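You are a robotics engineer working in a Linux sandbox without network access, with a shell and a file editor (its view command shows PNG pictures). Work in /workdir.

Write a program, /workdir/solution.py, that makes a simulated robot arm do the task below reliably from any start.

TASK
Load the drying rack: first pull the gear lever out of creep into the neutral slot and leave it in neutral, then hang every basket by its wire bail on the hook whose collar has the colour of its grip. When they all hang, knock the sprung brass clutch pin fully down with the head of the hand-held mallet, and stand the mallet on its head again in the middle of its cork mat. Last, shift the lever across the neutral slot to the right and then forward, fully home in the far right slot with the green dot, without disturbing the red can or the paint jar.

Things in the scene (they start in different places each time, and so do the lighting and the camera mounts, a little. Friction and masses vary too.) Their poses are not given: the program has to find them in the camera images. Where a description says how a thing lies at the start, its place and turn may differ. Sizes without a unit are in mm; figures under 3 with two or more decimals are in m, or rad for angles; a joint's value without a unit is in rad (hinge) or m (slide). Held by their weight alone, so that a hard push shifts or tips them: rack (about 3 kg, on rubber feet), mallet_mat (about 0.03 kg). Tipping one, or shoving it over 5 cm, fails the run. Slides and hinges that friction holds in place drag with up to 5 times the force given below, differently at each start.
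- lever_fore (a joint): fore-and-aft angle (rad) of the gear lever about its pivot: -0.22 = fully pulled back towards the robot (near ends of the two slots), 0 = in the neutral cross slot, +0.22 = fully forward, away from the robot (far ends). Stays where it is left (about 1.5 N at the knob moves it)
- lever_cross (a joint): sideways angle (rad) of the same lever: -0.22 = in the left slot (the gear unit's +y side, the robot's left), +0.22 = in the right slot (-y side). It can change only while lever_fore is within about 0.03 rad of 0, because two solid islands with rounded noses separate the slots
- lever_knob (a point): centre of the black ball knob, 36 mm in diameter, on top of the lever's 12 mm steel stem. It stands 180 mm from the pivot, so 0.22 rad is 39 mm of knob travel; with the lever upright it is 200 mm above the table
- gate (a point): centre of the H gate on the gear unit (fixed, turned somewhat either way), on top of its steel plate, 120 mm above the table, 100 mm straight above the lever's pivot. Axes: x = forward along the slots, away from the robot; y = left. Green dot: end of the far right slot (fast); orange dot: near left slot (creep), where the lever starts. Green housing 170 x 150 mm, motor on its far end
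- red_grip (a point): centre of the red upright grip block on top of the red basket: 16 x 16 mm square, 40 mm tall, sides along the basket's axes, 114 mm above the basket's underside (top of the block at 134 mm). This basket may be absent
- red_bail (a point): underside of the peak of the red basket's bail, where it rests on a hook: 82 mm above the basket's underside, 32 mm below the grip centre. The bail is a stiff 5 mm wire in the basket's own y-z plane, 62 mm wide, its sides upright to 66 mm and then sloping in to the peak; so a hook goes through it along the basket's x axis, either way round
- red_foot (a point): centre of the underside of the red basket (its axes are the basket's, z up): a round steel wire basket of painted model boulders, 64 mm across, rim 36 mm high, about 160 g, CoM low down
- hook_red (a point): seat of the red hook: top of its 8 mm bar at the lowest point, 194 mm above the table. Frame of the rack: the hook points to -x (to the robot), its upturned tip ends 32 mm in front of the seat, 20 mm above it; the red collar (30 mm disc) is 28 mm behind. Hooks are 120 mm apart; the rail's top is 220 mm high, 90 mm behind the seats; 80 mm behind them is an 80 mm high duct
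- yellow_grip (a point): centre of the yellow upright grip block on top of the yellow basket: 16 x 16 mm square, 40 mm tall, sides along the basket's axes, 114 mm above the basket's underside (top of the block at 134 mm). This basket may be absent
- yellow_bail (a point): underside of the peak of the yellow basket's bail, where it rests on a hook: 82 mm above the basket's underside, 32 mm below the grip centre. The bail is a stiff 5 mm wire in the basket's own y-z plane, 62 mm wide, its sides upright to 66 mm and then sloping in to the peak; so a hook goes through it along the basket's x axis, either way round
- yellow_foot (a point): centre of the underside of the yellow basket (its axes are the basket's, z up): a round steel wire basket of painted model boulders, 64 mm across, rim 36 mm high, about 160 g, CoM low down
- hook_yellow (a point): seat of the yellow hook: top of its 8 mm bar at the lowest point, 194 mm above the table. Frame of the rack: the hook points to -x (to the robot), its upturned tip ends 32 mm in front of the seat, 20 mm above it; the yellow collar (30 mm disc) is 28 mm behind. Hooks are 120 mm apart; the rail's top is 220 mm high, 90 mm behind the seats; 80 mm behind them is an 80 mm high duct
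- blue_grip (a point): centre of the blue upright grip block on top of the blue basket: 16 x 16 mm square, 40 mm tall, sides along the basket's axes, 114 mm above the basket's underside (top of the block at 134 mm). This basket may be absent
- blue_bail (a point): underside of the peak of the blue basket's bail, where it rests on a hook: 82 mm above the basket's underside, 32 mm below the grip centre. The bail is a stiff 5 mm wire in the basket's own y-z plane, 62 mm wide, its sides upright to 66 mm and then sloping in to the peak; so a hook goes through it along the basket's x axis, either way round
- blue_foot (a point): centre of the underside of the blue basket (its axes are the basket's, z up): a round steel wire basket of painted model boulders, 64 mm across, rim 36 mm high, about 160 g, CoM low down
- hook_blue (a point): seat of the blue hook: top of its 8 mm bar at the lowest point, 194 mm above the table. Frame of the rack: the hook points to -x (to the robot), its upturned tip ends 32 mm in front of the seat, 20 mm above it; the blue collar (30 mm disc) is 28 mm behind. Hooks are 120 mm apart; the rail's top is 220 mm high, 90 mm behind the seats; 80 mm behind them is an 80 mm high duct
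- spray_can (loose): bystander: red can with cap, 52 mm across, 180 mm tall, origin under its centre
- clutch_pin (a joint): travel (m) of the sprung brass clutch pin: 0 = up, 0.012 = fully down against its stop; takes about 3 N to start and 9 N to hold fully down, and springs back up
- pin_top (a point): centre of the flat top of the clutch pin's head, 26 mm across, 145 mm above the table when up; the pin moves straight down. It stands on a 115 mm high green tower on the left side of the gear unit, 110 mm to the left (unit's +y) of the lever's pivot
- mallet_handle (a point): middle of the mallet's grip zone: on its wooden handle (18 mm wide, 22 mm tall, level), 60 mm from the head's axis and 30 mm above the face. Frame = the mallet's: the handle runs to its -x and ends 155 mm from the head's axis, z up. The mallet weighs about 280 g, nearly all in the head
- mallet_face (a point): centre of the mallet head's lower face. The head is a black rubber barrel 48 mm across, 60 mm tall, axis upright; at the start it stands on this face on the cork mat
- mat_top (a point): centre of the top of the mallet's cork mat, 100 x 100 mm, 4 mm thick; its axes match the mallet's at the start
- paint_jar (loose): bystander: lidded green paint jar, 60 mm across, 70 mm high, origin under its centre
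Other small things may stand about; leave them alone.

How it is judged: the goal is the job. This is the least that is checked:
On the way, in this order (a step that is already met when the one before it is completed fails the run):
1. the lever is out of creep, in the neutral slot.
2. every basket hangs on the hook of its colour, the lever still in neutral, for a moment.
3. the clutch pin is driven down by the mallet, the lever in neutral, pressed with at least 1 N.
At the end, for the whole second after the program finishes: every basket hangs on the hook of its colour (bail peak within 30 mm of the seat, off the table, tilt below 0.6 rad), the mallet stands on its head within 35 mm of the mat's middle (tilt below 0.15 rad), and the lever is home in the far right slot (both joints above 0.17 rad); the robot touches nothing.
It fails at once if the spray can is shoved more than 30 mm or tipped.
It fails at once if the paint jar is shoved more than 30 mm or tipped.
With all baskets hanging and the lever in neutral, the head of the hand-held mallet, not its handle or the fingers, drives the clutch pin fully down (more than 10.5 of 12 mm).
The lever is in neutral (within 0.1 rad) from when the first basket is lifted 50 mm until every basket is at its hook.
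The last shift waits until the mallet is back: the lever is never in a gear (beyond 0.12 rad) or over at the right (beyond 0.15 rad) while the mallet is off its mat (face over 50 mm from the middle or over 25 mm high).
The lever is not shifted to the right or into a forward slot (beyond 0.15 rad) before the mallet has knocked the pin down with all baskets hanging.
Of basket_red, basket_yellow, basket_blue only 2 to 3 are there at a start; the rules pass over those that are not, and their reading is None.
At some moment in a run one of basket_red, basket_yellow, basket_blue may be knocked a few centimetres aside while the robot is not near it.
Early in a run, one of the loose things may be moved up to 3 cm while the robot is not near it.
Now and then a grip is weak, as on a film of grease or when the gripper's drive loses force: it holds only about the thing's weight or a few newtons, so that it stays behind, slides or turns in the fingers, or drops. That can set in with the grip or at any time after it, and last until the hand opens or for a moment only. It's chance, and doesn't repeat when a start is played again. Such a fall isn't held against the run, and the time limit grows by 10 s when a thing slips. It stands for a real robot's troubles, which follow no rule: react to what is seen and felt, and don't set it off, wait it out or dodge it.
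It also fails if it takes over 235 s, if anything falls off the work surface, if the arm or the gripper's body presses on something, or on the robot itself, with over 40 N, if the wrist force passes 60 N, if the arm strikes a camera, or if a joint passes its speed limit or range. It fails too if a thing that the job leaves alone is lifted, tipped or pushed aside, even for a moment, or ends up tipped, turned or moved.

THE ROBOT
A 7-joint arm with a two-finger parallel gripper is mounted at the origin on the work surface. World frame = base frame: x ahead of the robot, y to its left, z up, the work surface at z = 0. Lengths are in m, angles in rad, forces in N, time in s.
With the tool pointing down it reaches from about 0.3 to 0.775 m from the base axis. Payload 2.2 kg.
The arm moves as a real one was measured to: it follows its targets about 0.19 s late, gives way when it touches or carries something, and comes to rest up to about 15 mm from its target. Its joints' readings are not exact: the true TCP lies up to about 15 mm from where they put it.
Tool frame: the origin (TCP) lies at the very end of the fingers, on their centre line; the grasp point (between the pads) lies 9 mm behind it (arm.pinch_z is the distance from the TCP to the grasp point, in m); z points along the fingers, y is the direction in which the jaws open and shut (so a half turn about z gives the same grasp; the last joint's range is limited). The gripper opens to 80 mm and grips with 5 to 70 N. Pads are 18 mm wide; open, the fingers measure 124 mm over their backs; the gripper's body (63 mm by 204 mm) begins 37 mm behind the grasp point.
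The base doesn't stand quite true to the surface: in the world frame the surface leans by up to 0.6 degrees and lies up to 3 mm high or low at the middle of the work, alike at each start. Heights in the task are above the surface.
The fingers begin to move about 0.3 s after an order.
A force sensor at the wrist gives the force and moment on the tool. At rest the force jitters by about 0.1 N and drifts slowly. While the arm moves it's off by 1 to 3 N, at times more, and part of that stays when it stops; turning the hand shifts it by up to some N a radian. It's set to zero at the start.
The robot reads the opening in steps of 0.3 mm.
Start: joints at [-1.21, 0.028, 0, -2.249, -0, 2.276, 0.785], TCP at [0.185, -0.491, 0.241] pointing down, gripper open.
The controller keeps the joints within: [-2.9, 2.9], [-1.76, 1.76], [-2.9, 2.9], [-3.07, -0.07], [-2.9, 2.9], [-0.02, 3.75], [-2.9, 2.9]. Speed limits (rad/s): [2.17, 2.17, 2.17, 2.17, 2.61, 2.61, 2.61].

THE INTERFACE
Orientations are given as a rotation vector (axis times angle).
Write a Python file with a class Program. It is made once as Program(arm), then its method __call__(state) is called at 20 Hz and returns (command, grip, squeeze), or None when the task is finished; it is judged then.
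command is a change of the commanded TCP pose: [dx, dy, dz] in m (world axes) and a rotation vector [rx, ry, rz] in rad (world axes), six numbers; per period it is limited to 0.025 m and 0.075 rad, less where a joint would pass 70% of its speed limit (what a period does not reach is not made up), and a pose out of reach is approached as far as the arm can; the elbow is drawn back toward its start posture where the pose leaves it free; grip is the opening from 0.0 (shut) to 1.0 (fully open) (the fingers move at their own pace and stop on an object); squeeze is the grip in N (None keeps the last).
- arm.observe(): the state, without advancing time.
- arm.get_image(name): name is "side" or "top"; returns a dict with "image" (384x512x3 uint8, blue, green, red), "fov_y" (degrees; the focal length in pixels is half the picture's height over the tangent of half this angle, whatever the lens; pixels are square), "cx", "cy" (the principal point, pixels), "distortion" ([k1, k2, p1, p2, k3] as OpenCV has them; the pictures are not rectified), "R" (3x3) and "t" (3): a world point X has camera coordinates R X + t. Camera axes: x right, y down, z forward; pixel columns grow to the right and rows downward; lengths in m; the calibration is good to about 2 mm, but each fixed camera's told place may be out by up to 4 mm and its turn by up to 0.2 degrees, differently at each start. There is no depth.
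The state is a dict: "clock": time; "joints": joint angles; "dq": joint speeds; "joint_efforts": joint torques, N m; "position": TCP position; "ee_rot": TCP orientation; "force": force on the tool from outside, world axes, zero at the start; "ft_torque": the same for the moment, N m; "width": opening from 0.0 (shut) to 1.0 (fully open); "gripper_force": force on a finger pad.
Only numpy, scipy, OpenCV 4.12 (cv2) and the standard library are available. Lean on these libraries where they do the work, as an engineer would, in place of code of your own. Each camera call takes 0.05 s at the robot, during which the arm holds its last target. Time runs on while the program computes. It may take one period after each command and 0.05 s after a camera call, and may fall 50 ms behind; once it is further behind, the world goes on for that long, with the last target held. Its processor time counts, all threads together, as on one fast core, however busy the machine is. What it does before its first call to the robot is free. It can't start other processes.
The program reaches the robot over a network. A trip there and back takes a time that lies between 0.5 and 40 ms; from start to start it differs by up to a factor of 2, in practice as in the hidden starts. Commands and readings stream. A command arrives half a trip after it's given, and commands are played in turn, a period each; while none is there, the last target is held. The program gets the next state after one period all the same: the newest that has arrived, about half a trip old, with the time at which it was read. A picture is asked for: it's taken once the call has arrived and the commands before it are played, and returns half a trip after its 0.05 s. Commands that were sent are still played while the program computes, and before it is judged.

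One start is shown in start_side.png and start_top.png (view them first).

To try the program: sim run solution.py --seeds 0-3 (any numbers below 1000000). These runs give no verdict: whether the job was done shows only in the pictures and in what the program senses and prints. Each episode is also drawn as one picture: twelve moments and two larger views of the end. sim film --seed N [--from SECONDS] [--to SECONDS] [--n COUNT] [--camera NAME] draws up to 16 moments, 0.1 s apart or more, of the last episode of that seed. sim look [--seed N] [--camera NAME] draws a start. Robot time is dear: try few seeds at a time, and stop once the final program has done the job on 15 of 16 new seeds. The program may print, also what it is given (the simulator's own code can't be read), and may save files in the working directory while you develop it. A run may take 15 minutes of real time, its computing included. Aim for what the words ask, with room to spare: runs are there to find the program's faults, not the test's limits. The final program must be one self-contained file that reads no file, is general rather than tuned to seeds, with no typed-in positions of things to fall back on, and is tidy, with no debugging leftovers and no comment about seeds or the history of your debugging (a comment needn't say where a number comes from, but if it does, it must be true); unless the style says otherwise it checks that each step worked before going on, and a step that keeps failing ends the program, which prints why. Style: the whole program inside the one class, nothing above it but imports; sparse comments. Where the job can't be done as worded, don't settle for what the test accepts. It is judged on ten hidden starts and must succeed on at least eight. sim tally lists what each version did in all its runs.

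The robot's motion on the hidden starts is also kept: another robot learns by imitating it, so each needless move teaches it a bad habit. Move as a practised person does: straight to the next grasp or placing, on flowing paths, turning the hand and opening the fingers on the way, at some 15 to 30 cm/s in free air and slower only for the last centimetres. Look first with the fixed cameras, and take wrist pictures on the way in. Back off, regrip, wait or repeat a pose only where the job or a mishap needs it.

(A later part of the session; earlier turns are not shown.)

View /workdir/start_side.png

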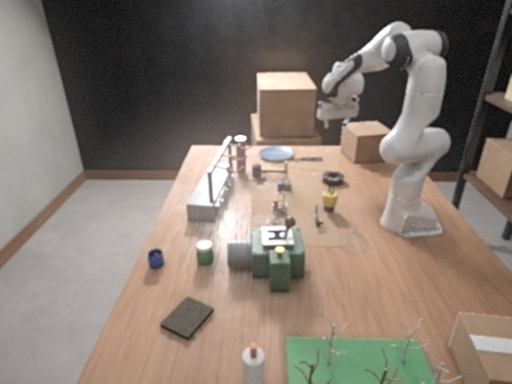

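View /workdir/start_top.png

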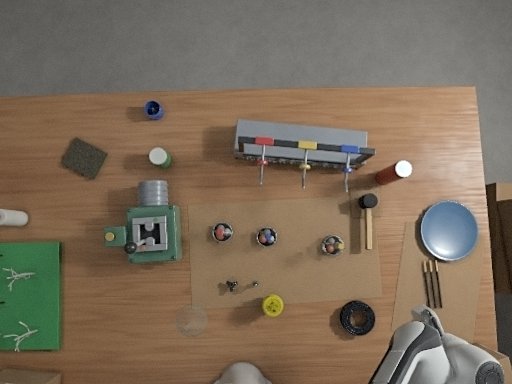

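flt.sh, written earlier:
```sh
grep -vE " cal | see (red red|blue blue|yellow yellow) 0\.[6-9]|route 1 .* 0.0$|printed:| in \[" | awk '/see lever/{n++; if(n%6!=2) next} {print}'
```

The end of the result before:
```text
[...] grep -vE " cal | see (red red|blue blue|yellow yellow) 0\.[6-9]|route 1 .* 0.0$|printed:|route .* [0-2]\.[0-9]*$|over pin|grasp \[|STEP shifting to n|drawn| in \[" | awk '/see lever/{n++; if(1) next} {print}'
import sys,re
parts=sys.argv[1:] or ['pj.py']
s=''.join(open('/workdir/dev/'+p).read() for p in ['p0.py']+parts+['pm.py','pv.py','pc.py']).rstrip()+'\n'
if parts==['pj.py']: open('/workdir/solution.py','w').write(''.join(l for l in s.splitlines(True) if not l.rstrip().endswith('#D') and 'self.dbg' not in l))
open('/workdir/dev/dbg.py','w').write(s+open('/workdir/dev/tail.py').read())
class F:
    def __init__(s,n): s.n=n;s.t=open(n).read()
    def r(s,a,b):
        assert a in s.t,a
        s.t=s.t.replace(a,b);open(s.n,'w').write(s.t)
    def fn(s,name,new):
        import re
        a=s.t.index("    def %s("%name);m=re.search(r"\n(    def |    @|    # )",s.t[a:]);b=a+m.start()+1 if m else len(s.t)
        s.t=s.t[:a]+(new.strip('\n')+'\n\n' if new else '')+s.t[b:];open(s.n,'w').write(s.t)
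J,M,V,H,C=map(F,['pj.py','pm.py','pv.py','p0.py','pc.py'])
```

```bash
cd /workdir/dev && export OMP_NUM_THREADS=1 && tail -70 runs.log | bash flt.sh | tail -30; cat L.py
```

```text
    23.21 grip mallet 17.6 [ 0.42 -0.43  1.85 -0.69 -0.52 -1.59] [-1.15 -0.16  1.14] 69.49
    using the mallet: the grip is too weak to strike
    28.01 mat [-0.65 -0.17 56.76  0.87 12.61  0.39] [-2.02  0.15  2.35]
    28.01 WEAK 58 [5.0, 5.0, 5.0, 5.0, 5.0, 5.0, 5.0, 5.0]
    backing off: the hand ran into something
    30.81 mat [ -3.09   1.33  41.83   1.26 -10.42   7.2 ] [-2.85  0.7   4.75]
    35.30 mallet moved [-17.77   2.36   0.    27.05]
    35.30 STEP using the mallet
    38.73 grip mallet 17.6 [ 1.39 -0.87  1.08 -0.06  1.68  0.75] [-1.65  0.12  2.12] 69.05
    44.12 pin 14.42 9.25 [-0.74 -0.18] [-5.68 -4.   12.3 ]
    49.23 mat [-0.17  1.51  3.42 -4.09 -5.21  4.71] [-3.29  2.51  8.49]
    49.80 STEP shifting into gear
    54.93 grip knob 34.95 [ 0.85  0.31  1.48 -0.16 -2.    2.44] [-0.2  -1.23  1.53] 20.0
    56.23 lever [0.01 0.19] [-2.19  6.89  2.11]
    57.28 lever [0.21 0.22] [-5.94  3.32  1.85]
    Done.
1 run
from cam import *
import sys
np.set_printoptions(precision=1,suppress=True,linewidth=220)
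L=load('r'+sys.argv[1])['L'];a,b=map(float,sys.argv[2:4]);k=int(sys.argv[4]) if len(sys.argv)>4 else 1
for r in L[(L[:,0]>a)&(L[:,0]<b)][::k]: print('%.2f'%r[0],r[1:4]*1e3,(r[7:10]-r[1:4])*1e3,'pitch %.3f'%r[11],'F',r[13:16],'T',r[16:19]*100,'w %.1f g %.0f'%(r[19]*1e3,r[20]),r[21:24]*1e3)
```

```bash
cd /workdir/dev && export OMP_NUM_THREADS=1 && python3 L.py 106 25.5 33 2; cd ..; sim film --seed 106 --from 26.5 --to 34 --n 12 --camera side
```

```text
25.51 [ 438.3 -100.5  245.8] [-2.4 13.5 -1.4] pitch 0.008 F [ 0.1 -0.3 -2. ] T [1.3 5.  0.2] w 17.9 g 5 [-5.8 -3.5  2.9]
25.61 [ 438.4 -100.6  256.5] [-7.  37.5 -7. ] pitch 0.007 F [-0.6  4.4 -1.3] T [58.6 14.8  2.3] w 17.9 g 5 [-4.6 -8.5  1.9]
25.71 [ 439.4 -106.7  262.2] [-9.7 44.7 -9.9] pitch 0.001 F [-0.3  3.8 -1.7] T [58.4 -2.5  3.2] w 17.9 g 5 [ -3.  -13.5   0.2]
25.81 [ 442.  -122.5  262.7] [-11.8  37.4  -8.8] pitch -0.004 F [-1.4  1.3 -2.3] T [12.6 14.8  0.1] w 17.9 g 5 [ -1.5 -17.2  -0.9]
25.91 [ 445.9 -145.9  259.6] [-12.9  31.6  -3.7] pitch -0.011 F [-0.8 -0.9 -2.6] T [-11.8  11.3   0.2] w 17.9 g 5 [ -0.5 -16.4  -1.3]
26.01 [ 450.4 -172.8  254.2] [-13.3  34.6   2.4] pitch -0.014 F [-1.1 -2.2 -2.6] T [-18.6  10.5  -1.4] w 17.9 g 5 [ -0.  -13.1  -0.9]
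26.11 [ 454.8 -199.4  247.9] [-13.3  45.1   7.3] pitch -0.012 F [-0.7 -1.3 -1.6] T [-6.5  9.   1. ] w 17.9 g 5 [  0.1 -10.6  -0.4]
26.21 [ 459.2 -226.   241.4] [-13.4  58.5  11. ] pitch -0.008 F [-0.8 -0.2 -2.6] T [9.1 6.  2. ] w 17.9 g 5 [ 0.1 -9.4 -0.1]
26.31 [ 463.6 -252.7  235. ] [-14.2  68.4  13.9] pitch -0.003 F [-0.9  0.3 -2.9] T [15.3  5.9  0.9] w 17.9 g 5 [ 0.2 -8.7  0.2]
26.41 [ 468.1 -279.3  228.6] [-15.9  72.   16.2] pitch -0.001 F [-1.2  0.8 -1.9] T [10.2  6.7  1.1] w 17.9 g 5 [ 0.3 -8.4  0.3]
26.51 [ 472.5 -305.9  222.1] [-17.7  71.3  17.9] pitch 0.001 F [-0.9 -0.4 -2.1] T [1.1 7.1 1.2] w 17.9 g 5 [ 0.4 -8.   0.4]
26.61 [ 476.7 -331.2  215.2] [-19.   68.   19.2] pitch 0.003 F [-0.9 -1.4 -2.1] T [-3.4  8.7  1. ] w 17.9 g 5 [ 0.7 -7.6  0.4]
26.71 [ 480.2 -352.5  206.9] [-18.8  61.6  21.1] pitch 0.005 F [-1.1 -0.4 -3.3] T [-4.   7.2  0.7] w 17.9 g 5 [ 1.  -7.   0.5]
26.81 [ 483.1 -369.8  196.9] [-17.2  53.1  24.2] pitch 0.007 F [-0.5 -0.8 -1.7] T [-6.6  5.   0.1] w 17.9 g 5 [ 1.3 -6.5  0.5]
26.91 [ 485.2 -382.6  185.7] [-15.   43.   27.2] pitch 0.010 F [-0.3 -1.4 -2. ] T [-7.5  2.5  0.3] w 17.9 g 5 [ 1.6 -6.   0.6]
27.01 [ 486.7 -391.4  173.6] [-12.8  32.7  29.6] pitch 0.014 F [ 0.3 -1.4 -2.3] T [-9.3  1.   0.3] w 17.9 g 5 [ 2.  -5.5  0.7]
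27.11 [ 487.5 -396.3  159.6] [-10.6  22.9  32.7] pitch 0.019 F [-0.5 -0.8 -2. ] T [-6.8  2.4  0.8] w 17.9 g 5 [ 2.4 -5.1  1. ]
27.21 [ 487.8 -397.7  144.9] [-8.1 13.3 35.3] pitch 0.022 F [-0.6 -0.6 -2.4] T [-6.4  0.1  0.6] w 17.9 g 5 [ 2.9 -4.8  1.5]
27.31 [ 487.8 -397.7  125.8] [-5.9  5.9 41.2] pitch 0.023 F [-0.3 -0.8 -1.9] T [-5.8  1.6  0.8] w 17.9 g 5 [ 3.4 -4.6  2.1]
27.41 [ 487.8 -397.7  112.3] [-4.3  2.  40.5] pitch 0.023 F [-0.5 -1.5 -2.1] T [-4.4  0.5  0.6] w 17.9 g 5 [ 3.8 -4.5  2.7]
27.51 [ 487.8 -397.7  103.2] [-3.2  0.9 33.7] pitch 0.021 F [-0.7 -0.6 -1.8] T [-1.2  1.6  1.1] w 17.9 g 5 [ 4.1 -4.5  3.3]
27.61 [ 487.8 -397.7   96.9] [-2.6  1.3 24.4] pitch 0.020 F [-0.1 -0.6 -3. ] T [1.4 1.3 0.6] w 17.9 g 5 [ 4.4 -4.6  3.9]
27.71 [ 487.8 -397.7   90.8] [-2.3  1.6 17.9] pitch 0.021 F [-0.4 -0.3 -2.9] T [3.6 2.  1.7] w 17.9 g 5 [ 4.6 -4.8  4.5]
27.81 [ 487.8 -397.7   84.8] [-2.   1.3 15.6] pitch 0.020 F [-0.2 -0.5 -3.3] T [2.5 2.4 1. ] w 17.9 g 5 [ 4.9 -5.   5.2]
27.91 [ 487.8 -397.7   78.8] [-1.3  0.6 16.5] pitch 0.017 F [-0.6 -0.7 -2.5] T [0.9 3.5 0.2] w 17.9 g 5 [ 5.2 -5.1  5.5]
28.01 [ 486.7 -397.9   91. ] [0.5 0.  0.6] pitch 0.012 F [-2.8  0.8  5.6] T [46.6 62.3  0.4] w 17.9 g 5 [ 5.2 -5.2  5.5]
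28.11 [ 482.8 -398.6   89.1] [4.5 0.3 2.4] pitch 0.009 F [-2.3  0.7  3.8] T [40.6 56.5  0.7] w 17.9 g 5 [ 5.1 -5.1  5.4]
28.21 [ 478.4 -399.4   86.9] [9.1 0.2 5.2] pitch 0.007 F [-0.8  0.2 -0.7] T [16.3 12.2  0.9] w 17.9 g 5 [ 4.9 -4.9  5.3]
28.31 [ 474.1 -400.2   84.4] [12.8 -0.1  7.8] pitch 0.005 F [-0.3  0.1 -1.7] T [11.7  3.3  0.4] w 17.9 g 5 [ 4.7 -4.5  4.9]
28.41 [ 470.  -401.    81.7] [15.  -1.3  9.8] pitch 0.003 F [-0.3 -1.1 -2.3] T [0.5 0.4 0.7] w 17.9 g 5 [ 4.2 -3.9  4.5]
28.51 [ 466.1 -401.7   78.7] [15.  -2.2 10.1] pitch 0.002 F [-0.2 -0.5  1. ] T [17.1 -3.7  0.7] w 17.9 g 5 [ 3.8 -3.1  4.1]
28.61 [ 462.3 -402.4   75.4] [16.3 -3.  12.3] pitch -0.002 F [-0.3  0.4  4.8] T [46.4 -1.4  2.9] w 18.1 g 5 [ 3.1 -2.2  3.6]
28.71 [ 458.8 -403.1   72. ] [17.7 -2.8 15.2] pitch -0.005 F [-0.2  1.   6.6] T [40.5 -1.1  1.3] w 18.1 g 5 [ 2.  -1.3  2.7]
28.81 [ 455.4 -403.7   68.3] [17.7 -2.5 17.9] pitch -0.006 F [-0.8  0.5  7.6] T [33.4 11.8  2.5] w 18.1 g 5 [ 0.8 -0.5  1.4]
28.91 [ 452.3 -404.3   64.4] [15.8 -2.5 20. ] pitch -0.006 F [-1.8  0.4  9.3] T [26.2 31.4  3.3] w 17.9 g 5 [-0.3  0.3 -0.2]
29.01 [ 449.4 -404.8   60.4] [12.3 -2.8 21. ] pitch -0.005 F [-2.8 -0.1  9.7] T [18.6 58.   3.1] w 17.9 g 5 [-1.   1.1 -1.9]
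29.11 [ 446.7 -405.3   56.2] [ 7.8 -3.  20.5] pitch -0.003 F [-3.3 -1.   8.2] T [-3.6 67.2  1.2] w 17.9 g 5 [-1.   1.9 -3.5]
29.21 [ 444.3 -405.8   51.8] [ 3.8 -3.2 20.2] pitch -0.002 F [-4.5 -2.   7.5] T [-36.7  79.3  -2.4] w 17.9 g 5 [-0.3  2.8 -4.9]
29.31 [ 442.1 -406.2   47.3] [ 1.  -3.3 20.1] pitch -0.002 F [-5.6 -3.   8.3] T [-46.1 105.1  -3.2] w 17.9 g 5 [ 0.7  3.6 -6.2]
29.41 [ 440.5 -406.5   44.2] [-1.  -3.3 18.5] pitch -0.000 F [-6.8 -3.   8.2] T [-53.3 126.5  -5.5] w 17.9 g 5 [ 2.   4.4 -7.4]
29.51 [ 440.3 -406.5   43.9] [-3.2 -3.3 13.8] pitch 0.001 F [-6.7 -3.   7.1] T [-54.7 131.7  -4.4] w 18.1 g 5 [ 3.3  5.2 -8.5]
29.61 [ 436.3 -409.6   59. ] [-0.4  0.4 -6.9] pitch 0.003 F [-5.8 -3.   5.3] T [-50.3 103.4  -5.9] w 18.1 g 5 [ 3.1 -2.2  4.2]
29.71 [ 436.4 -409.6   70.6] [ -0.4   1.6 -23.2] pitch 0.003 F [-3.8 -1.5  1.3] T [-35.2  60.1  -6.4] w 18.4 g 5 [ 3.2 -2.5  5.8]
29.81 [ 442.  -408.3   81.7] [ -4.3  -1.4 -31.2] pitch -0.001 F [-0.3  0.2 -3. ] T [18.2 14.2  3.9] w 17.9 g 5 [ 3.1 -2.6  7.2]
29.91 [ 454.8 -405.3   88.1] [-13.9  -6.7 -29. ] pitch -0.009 F [-0.6 -0.5 -3. ] T [0.3 6.8 0.2] w 17.9 g 5 [ 2.4 -2.3  7.9]
30.01 [ 465.  -403.    90.3] [-20.5  -9.8 -18.7] pitch -0.012 F [-1.1 -0.7 -2.7] T [-3.6 15.4  0.5] w 17.9 g 5 [ 1.6 -1.8  7.9]
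30.11 [ 472.  -401.3   90.6] [-21.2  -9.7  -6.6] pitch -0.015 F [-0.4 -0.7 -1.7] T [-3.  19.8 -0.5] w 17.9 g 5 [ 0.9 -1.4  7.5]
30.21 [ 477.7 -400.    89.3] [-19.   -7.8   2.3] pitch -0.018 F [-0.3 -1.1 -1. ] T [-4.   9.5  2.1] w 17.9 g 5 [ 0.3 -1.1  6.9]
30.31 [ 482.6 -398.9   86.1] [-16.6  -4.6   8.4] pitch -0.020 F [-0.4 -0.5 -2.2] T [1.1 5.9 0.9] w 17.9 g 5 [-0.1 -1.   6.3]
30.41 [ 485.8 -398.1   81.1] [-14.5  -1.1  13.7] pitch -0.019 F [-0.3 -0.  -1.8] T [3.1 8.3 0.9] w 17.9 g 5 [-0.2 -1.3  5.5]
30.51 [ 487.3 -397.8   75.4] [-11.5   1.4  17.2] pitch -0.018 F [-0.3 -0.6 -2.1] T [4.2 7.6 1.9] w 17.9 g 5 [ 0.1 -1.9  4.8]
30.61 [ 487.7 -397.7   69.4] [-8.   2.6 18.4] pitch -0.016 F [ 0.2 -0.2 -2.1] T [2.4 7.2 1.6] w 17.9 g 5 [ 0.4 -2.6  4.3]
30.71 [ 487.8 -397.7   63.4] [-5.3  2.7 18.1] pitch -0.013 F [-0.2 -0.6 -2.6] T [0.4 5.6 0.3] w 17.9 g 5 [ 0.9 -3.2  4.1]
30.81 [ 486.7 -397.7   76.1] [-2.   1.4  0.6] pitch -0.011 F [-4.1  1.4  7.4] T [ 57.4 100.8   4.6] w 18.1 g 5 [ 1.4 -3.6  4.1]
30.91 [ 482.8 -397.9   73.9] [2.8 0.4 3. ] pitch -0.011 F [-3.9  1.1  6. ] T [58.5 93.8  4.9] w 18.1 g 5 [ 1.6 -3.6  3.9]
31.01 [ 478.5 -398.2   71.4] [7.6 0.2 6.1] pitch -0.011 F [-0.9 -0.3 -1.3] T [ 2.6 14.4  0.6] w 18.1 g 5 [ 1.7 -3.6  3.7]
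31.11 [ 474.4 -398.5   68.6] [11.5  0.3  8.8] pitch -0.010 F [-0.2 -0.  -0.2] T [18.7 -0.6  1.2] w 18.1 g 5 [ 1.7 -3.5  3.3]
31.21 [ 470.5 -399.    65.5] [14.8  0.3 11.6] pitch -0.009 F [-0.3  0.8  1.7] T [ 41.2 -11.8   1.4] w 18.1 g 5 [ 1.3 -3.4  2.7]
31.31 [ 467.  -399.6   61.9] [17.1  0.6 14.5] pitch -0.007 F [-0.2  1.4  5. ] T [54.6 -8.5  2.3] w 18.1 g 5 [ 0.5 -3.3  1.9]
31.41 [ 463.7 -400.2   58.2] [18.   0.1 17.4] pitch -0.004 F [-0.2  0.9  7.6] T [45.   2.8  3.1] w 18.4 g 5 [-0.8 -3.1  0.7]
31.51 [ 460.6 -400.8   54.3] [16.9 -1.3 19.6] pitch 0.002 F [-1.   0.6  9.8] T [36.5 22.5  2.9] w 18.6 g 5 [-2.1 -2.6 -0.8]
31.61 [ 457.8 -401.3   50.2] [14.1 -2.9 20.7] pitch 0.005 F [-3.2 -0.5 10.2] T [27.8 45.4  4.8] w 18.9 g 5 [-3.1 -1.8 -2.4]
31.71 [ 455.2 -401.8   45.9] [ 9.8 -3.6 20.2] pitch 0.007 F [-4.2  0.3  9.7] T [25.2 72.2  4.1] w 19.1 g 5 [-3.5 -0.9 -3.9]
31.81 [ 452.9 -402.2   41.5] [ 4.7 -2.8 18.9] pitch 0.010 F [-5.1  0.2  8.5] T [23.4 99.4  5.1] w 18.9 g 5 [-3.1 -0.1 -5.1]
31.91 [ 450.7 -402.6   37. ] [ 0.1 -1.3 17.7] pitch 0.013 F [-5.4 -0.4  7.3] T [ 12.4 100.2   7. ] w 18.4 g 5 [-2.   0.5 -6. ]
32.01 [ 449.7 -402.8   34.8] [-3.1 -0.1 14.1] pitch 0.014 F [-6.5 -1.9  6.2] T [-29.3 119.7   0.4] w 17.9 g 5 [-0.5  0.7 -6.6]
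32.11 [ 449.7 -402.8   34.8] [-5.5 -0.7  8.7] pitch 0.013 F [-5.9 -1.2  4.4] T [ -7.  106.9   3.9] w 17.9 g 5 [ 1.1  1.  -7. ]
32.21 [ 449.7 -402.8   34.8] [-6.1 -0.7  3.6] pitch 0.012 F [-4.3 -1.9  2.3] T [-22.9  68.7  -1.3] w 17.9 g 5 [ 2.6  1.2 -7.2]
32.31 [ 449.7 -402.8   34.8] [-5.   0.5 -0.6] pitch 0.009 F [-3.5 -2.2  1.2] T [-29.5  53.1  -3. ] w 17.9 g 5 [ 3.8  1.2 -7. ]
32.48 [ 449.7 -402.8   34.8] [-2.2  2.1 -3.1] pitch 0.006 F [-3.  -1.4  1.1] T [-17.7  49.1  -1.9] w 17.9 g 5 [ 4.3  0.8 -6.4]
32.58 [ 449.7 -402.8   34.8] [-0.9  2.6 -3. ] pitch 0.004 F [-1.2 -0.3 -0.2] T [2.5 8.4 1.9] w 18.1 g 0 [ 4.5  0.3 -5.8]
32.68 [ 449.7 -402.8   34.8] [ 1.   3.4 -2.6] pitch 0.002 F [-0.6 -0.6  0.3] T [2.7 2.4 2.1] w 24.6 g 0 [ 4.4 -0.4 -5.3]
32.78 [ 449.7 -402.8   34.8] [ 2.7  3.4 -1.7] pitch -0.000 F [-0.5 -0.5  0.6] T [3.8 0.9 1.3] w 34.2 g 0 [ 3.9 -1.1 -4.9]
32.88 [ 449.7 -402.8   34.8] [ 3.2  2.7 -1.1] pitch -0.002 F [-0.9 -0.4  0.2] T [1.2 1.4 0.8] w 44.3 g 0 [ 3.3 -1.6 -4.7]
picture: /workdir/pics/part_1_106.png
```

View /workdir/pics/part_1_106.png

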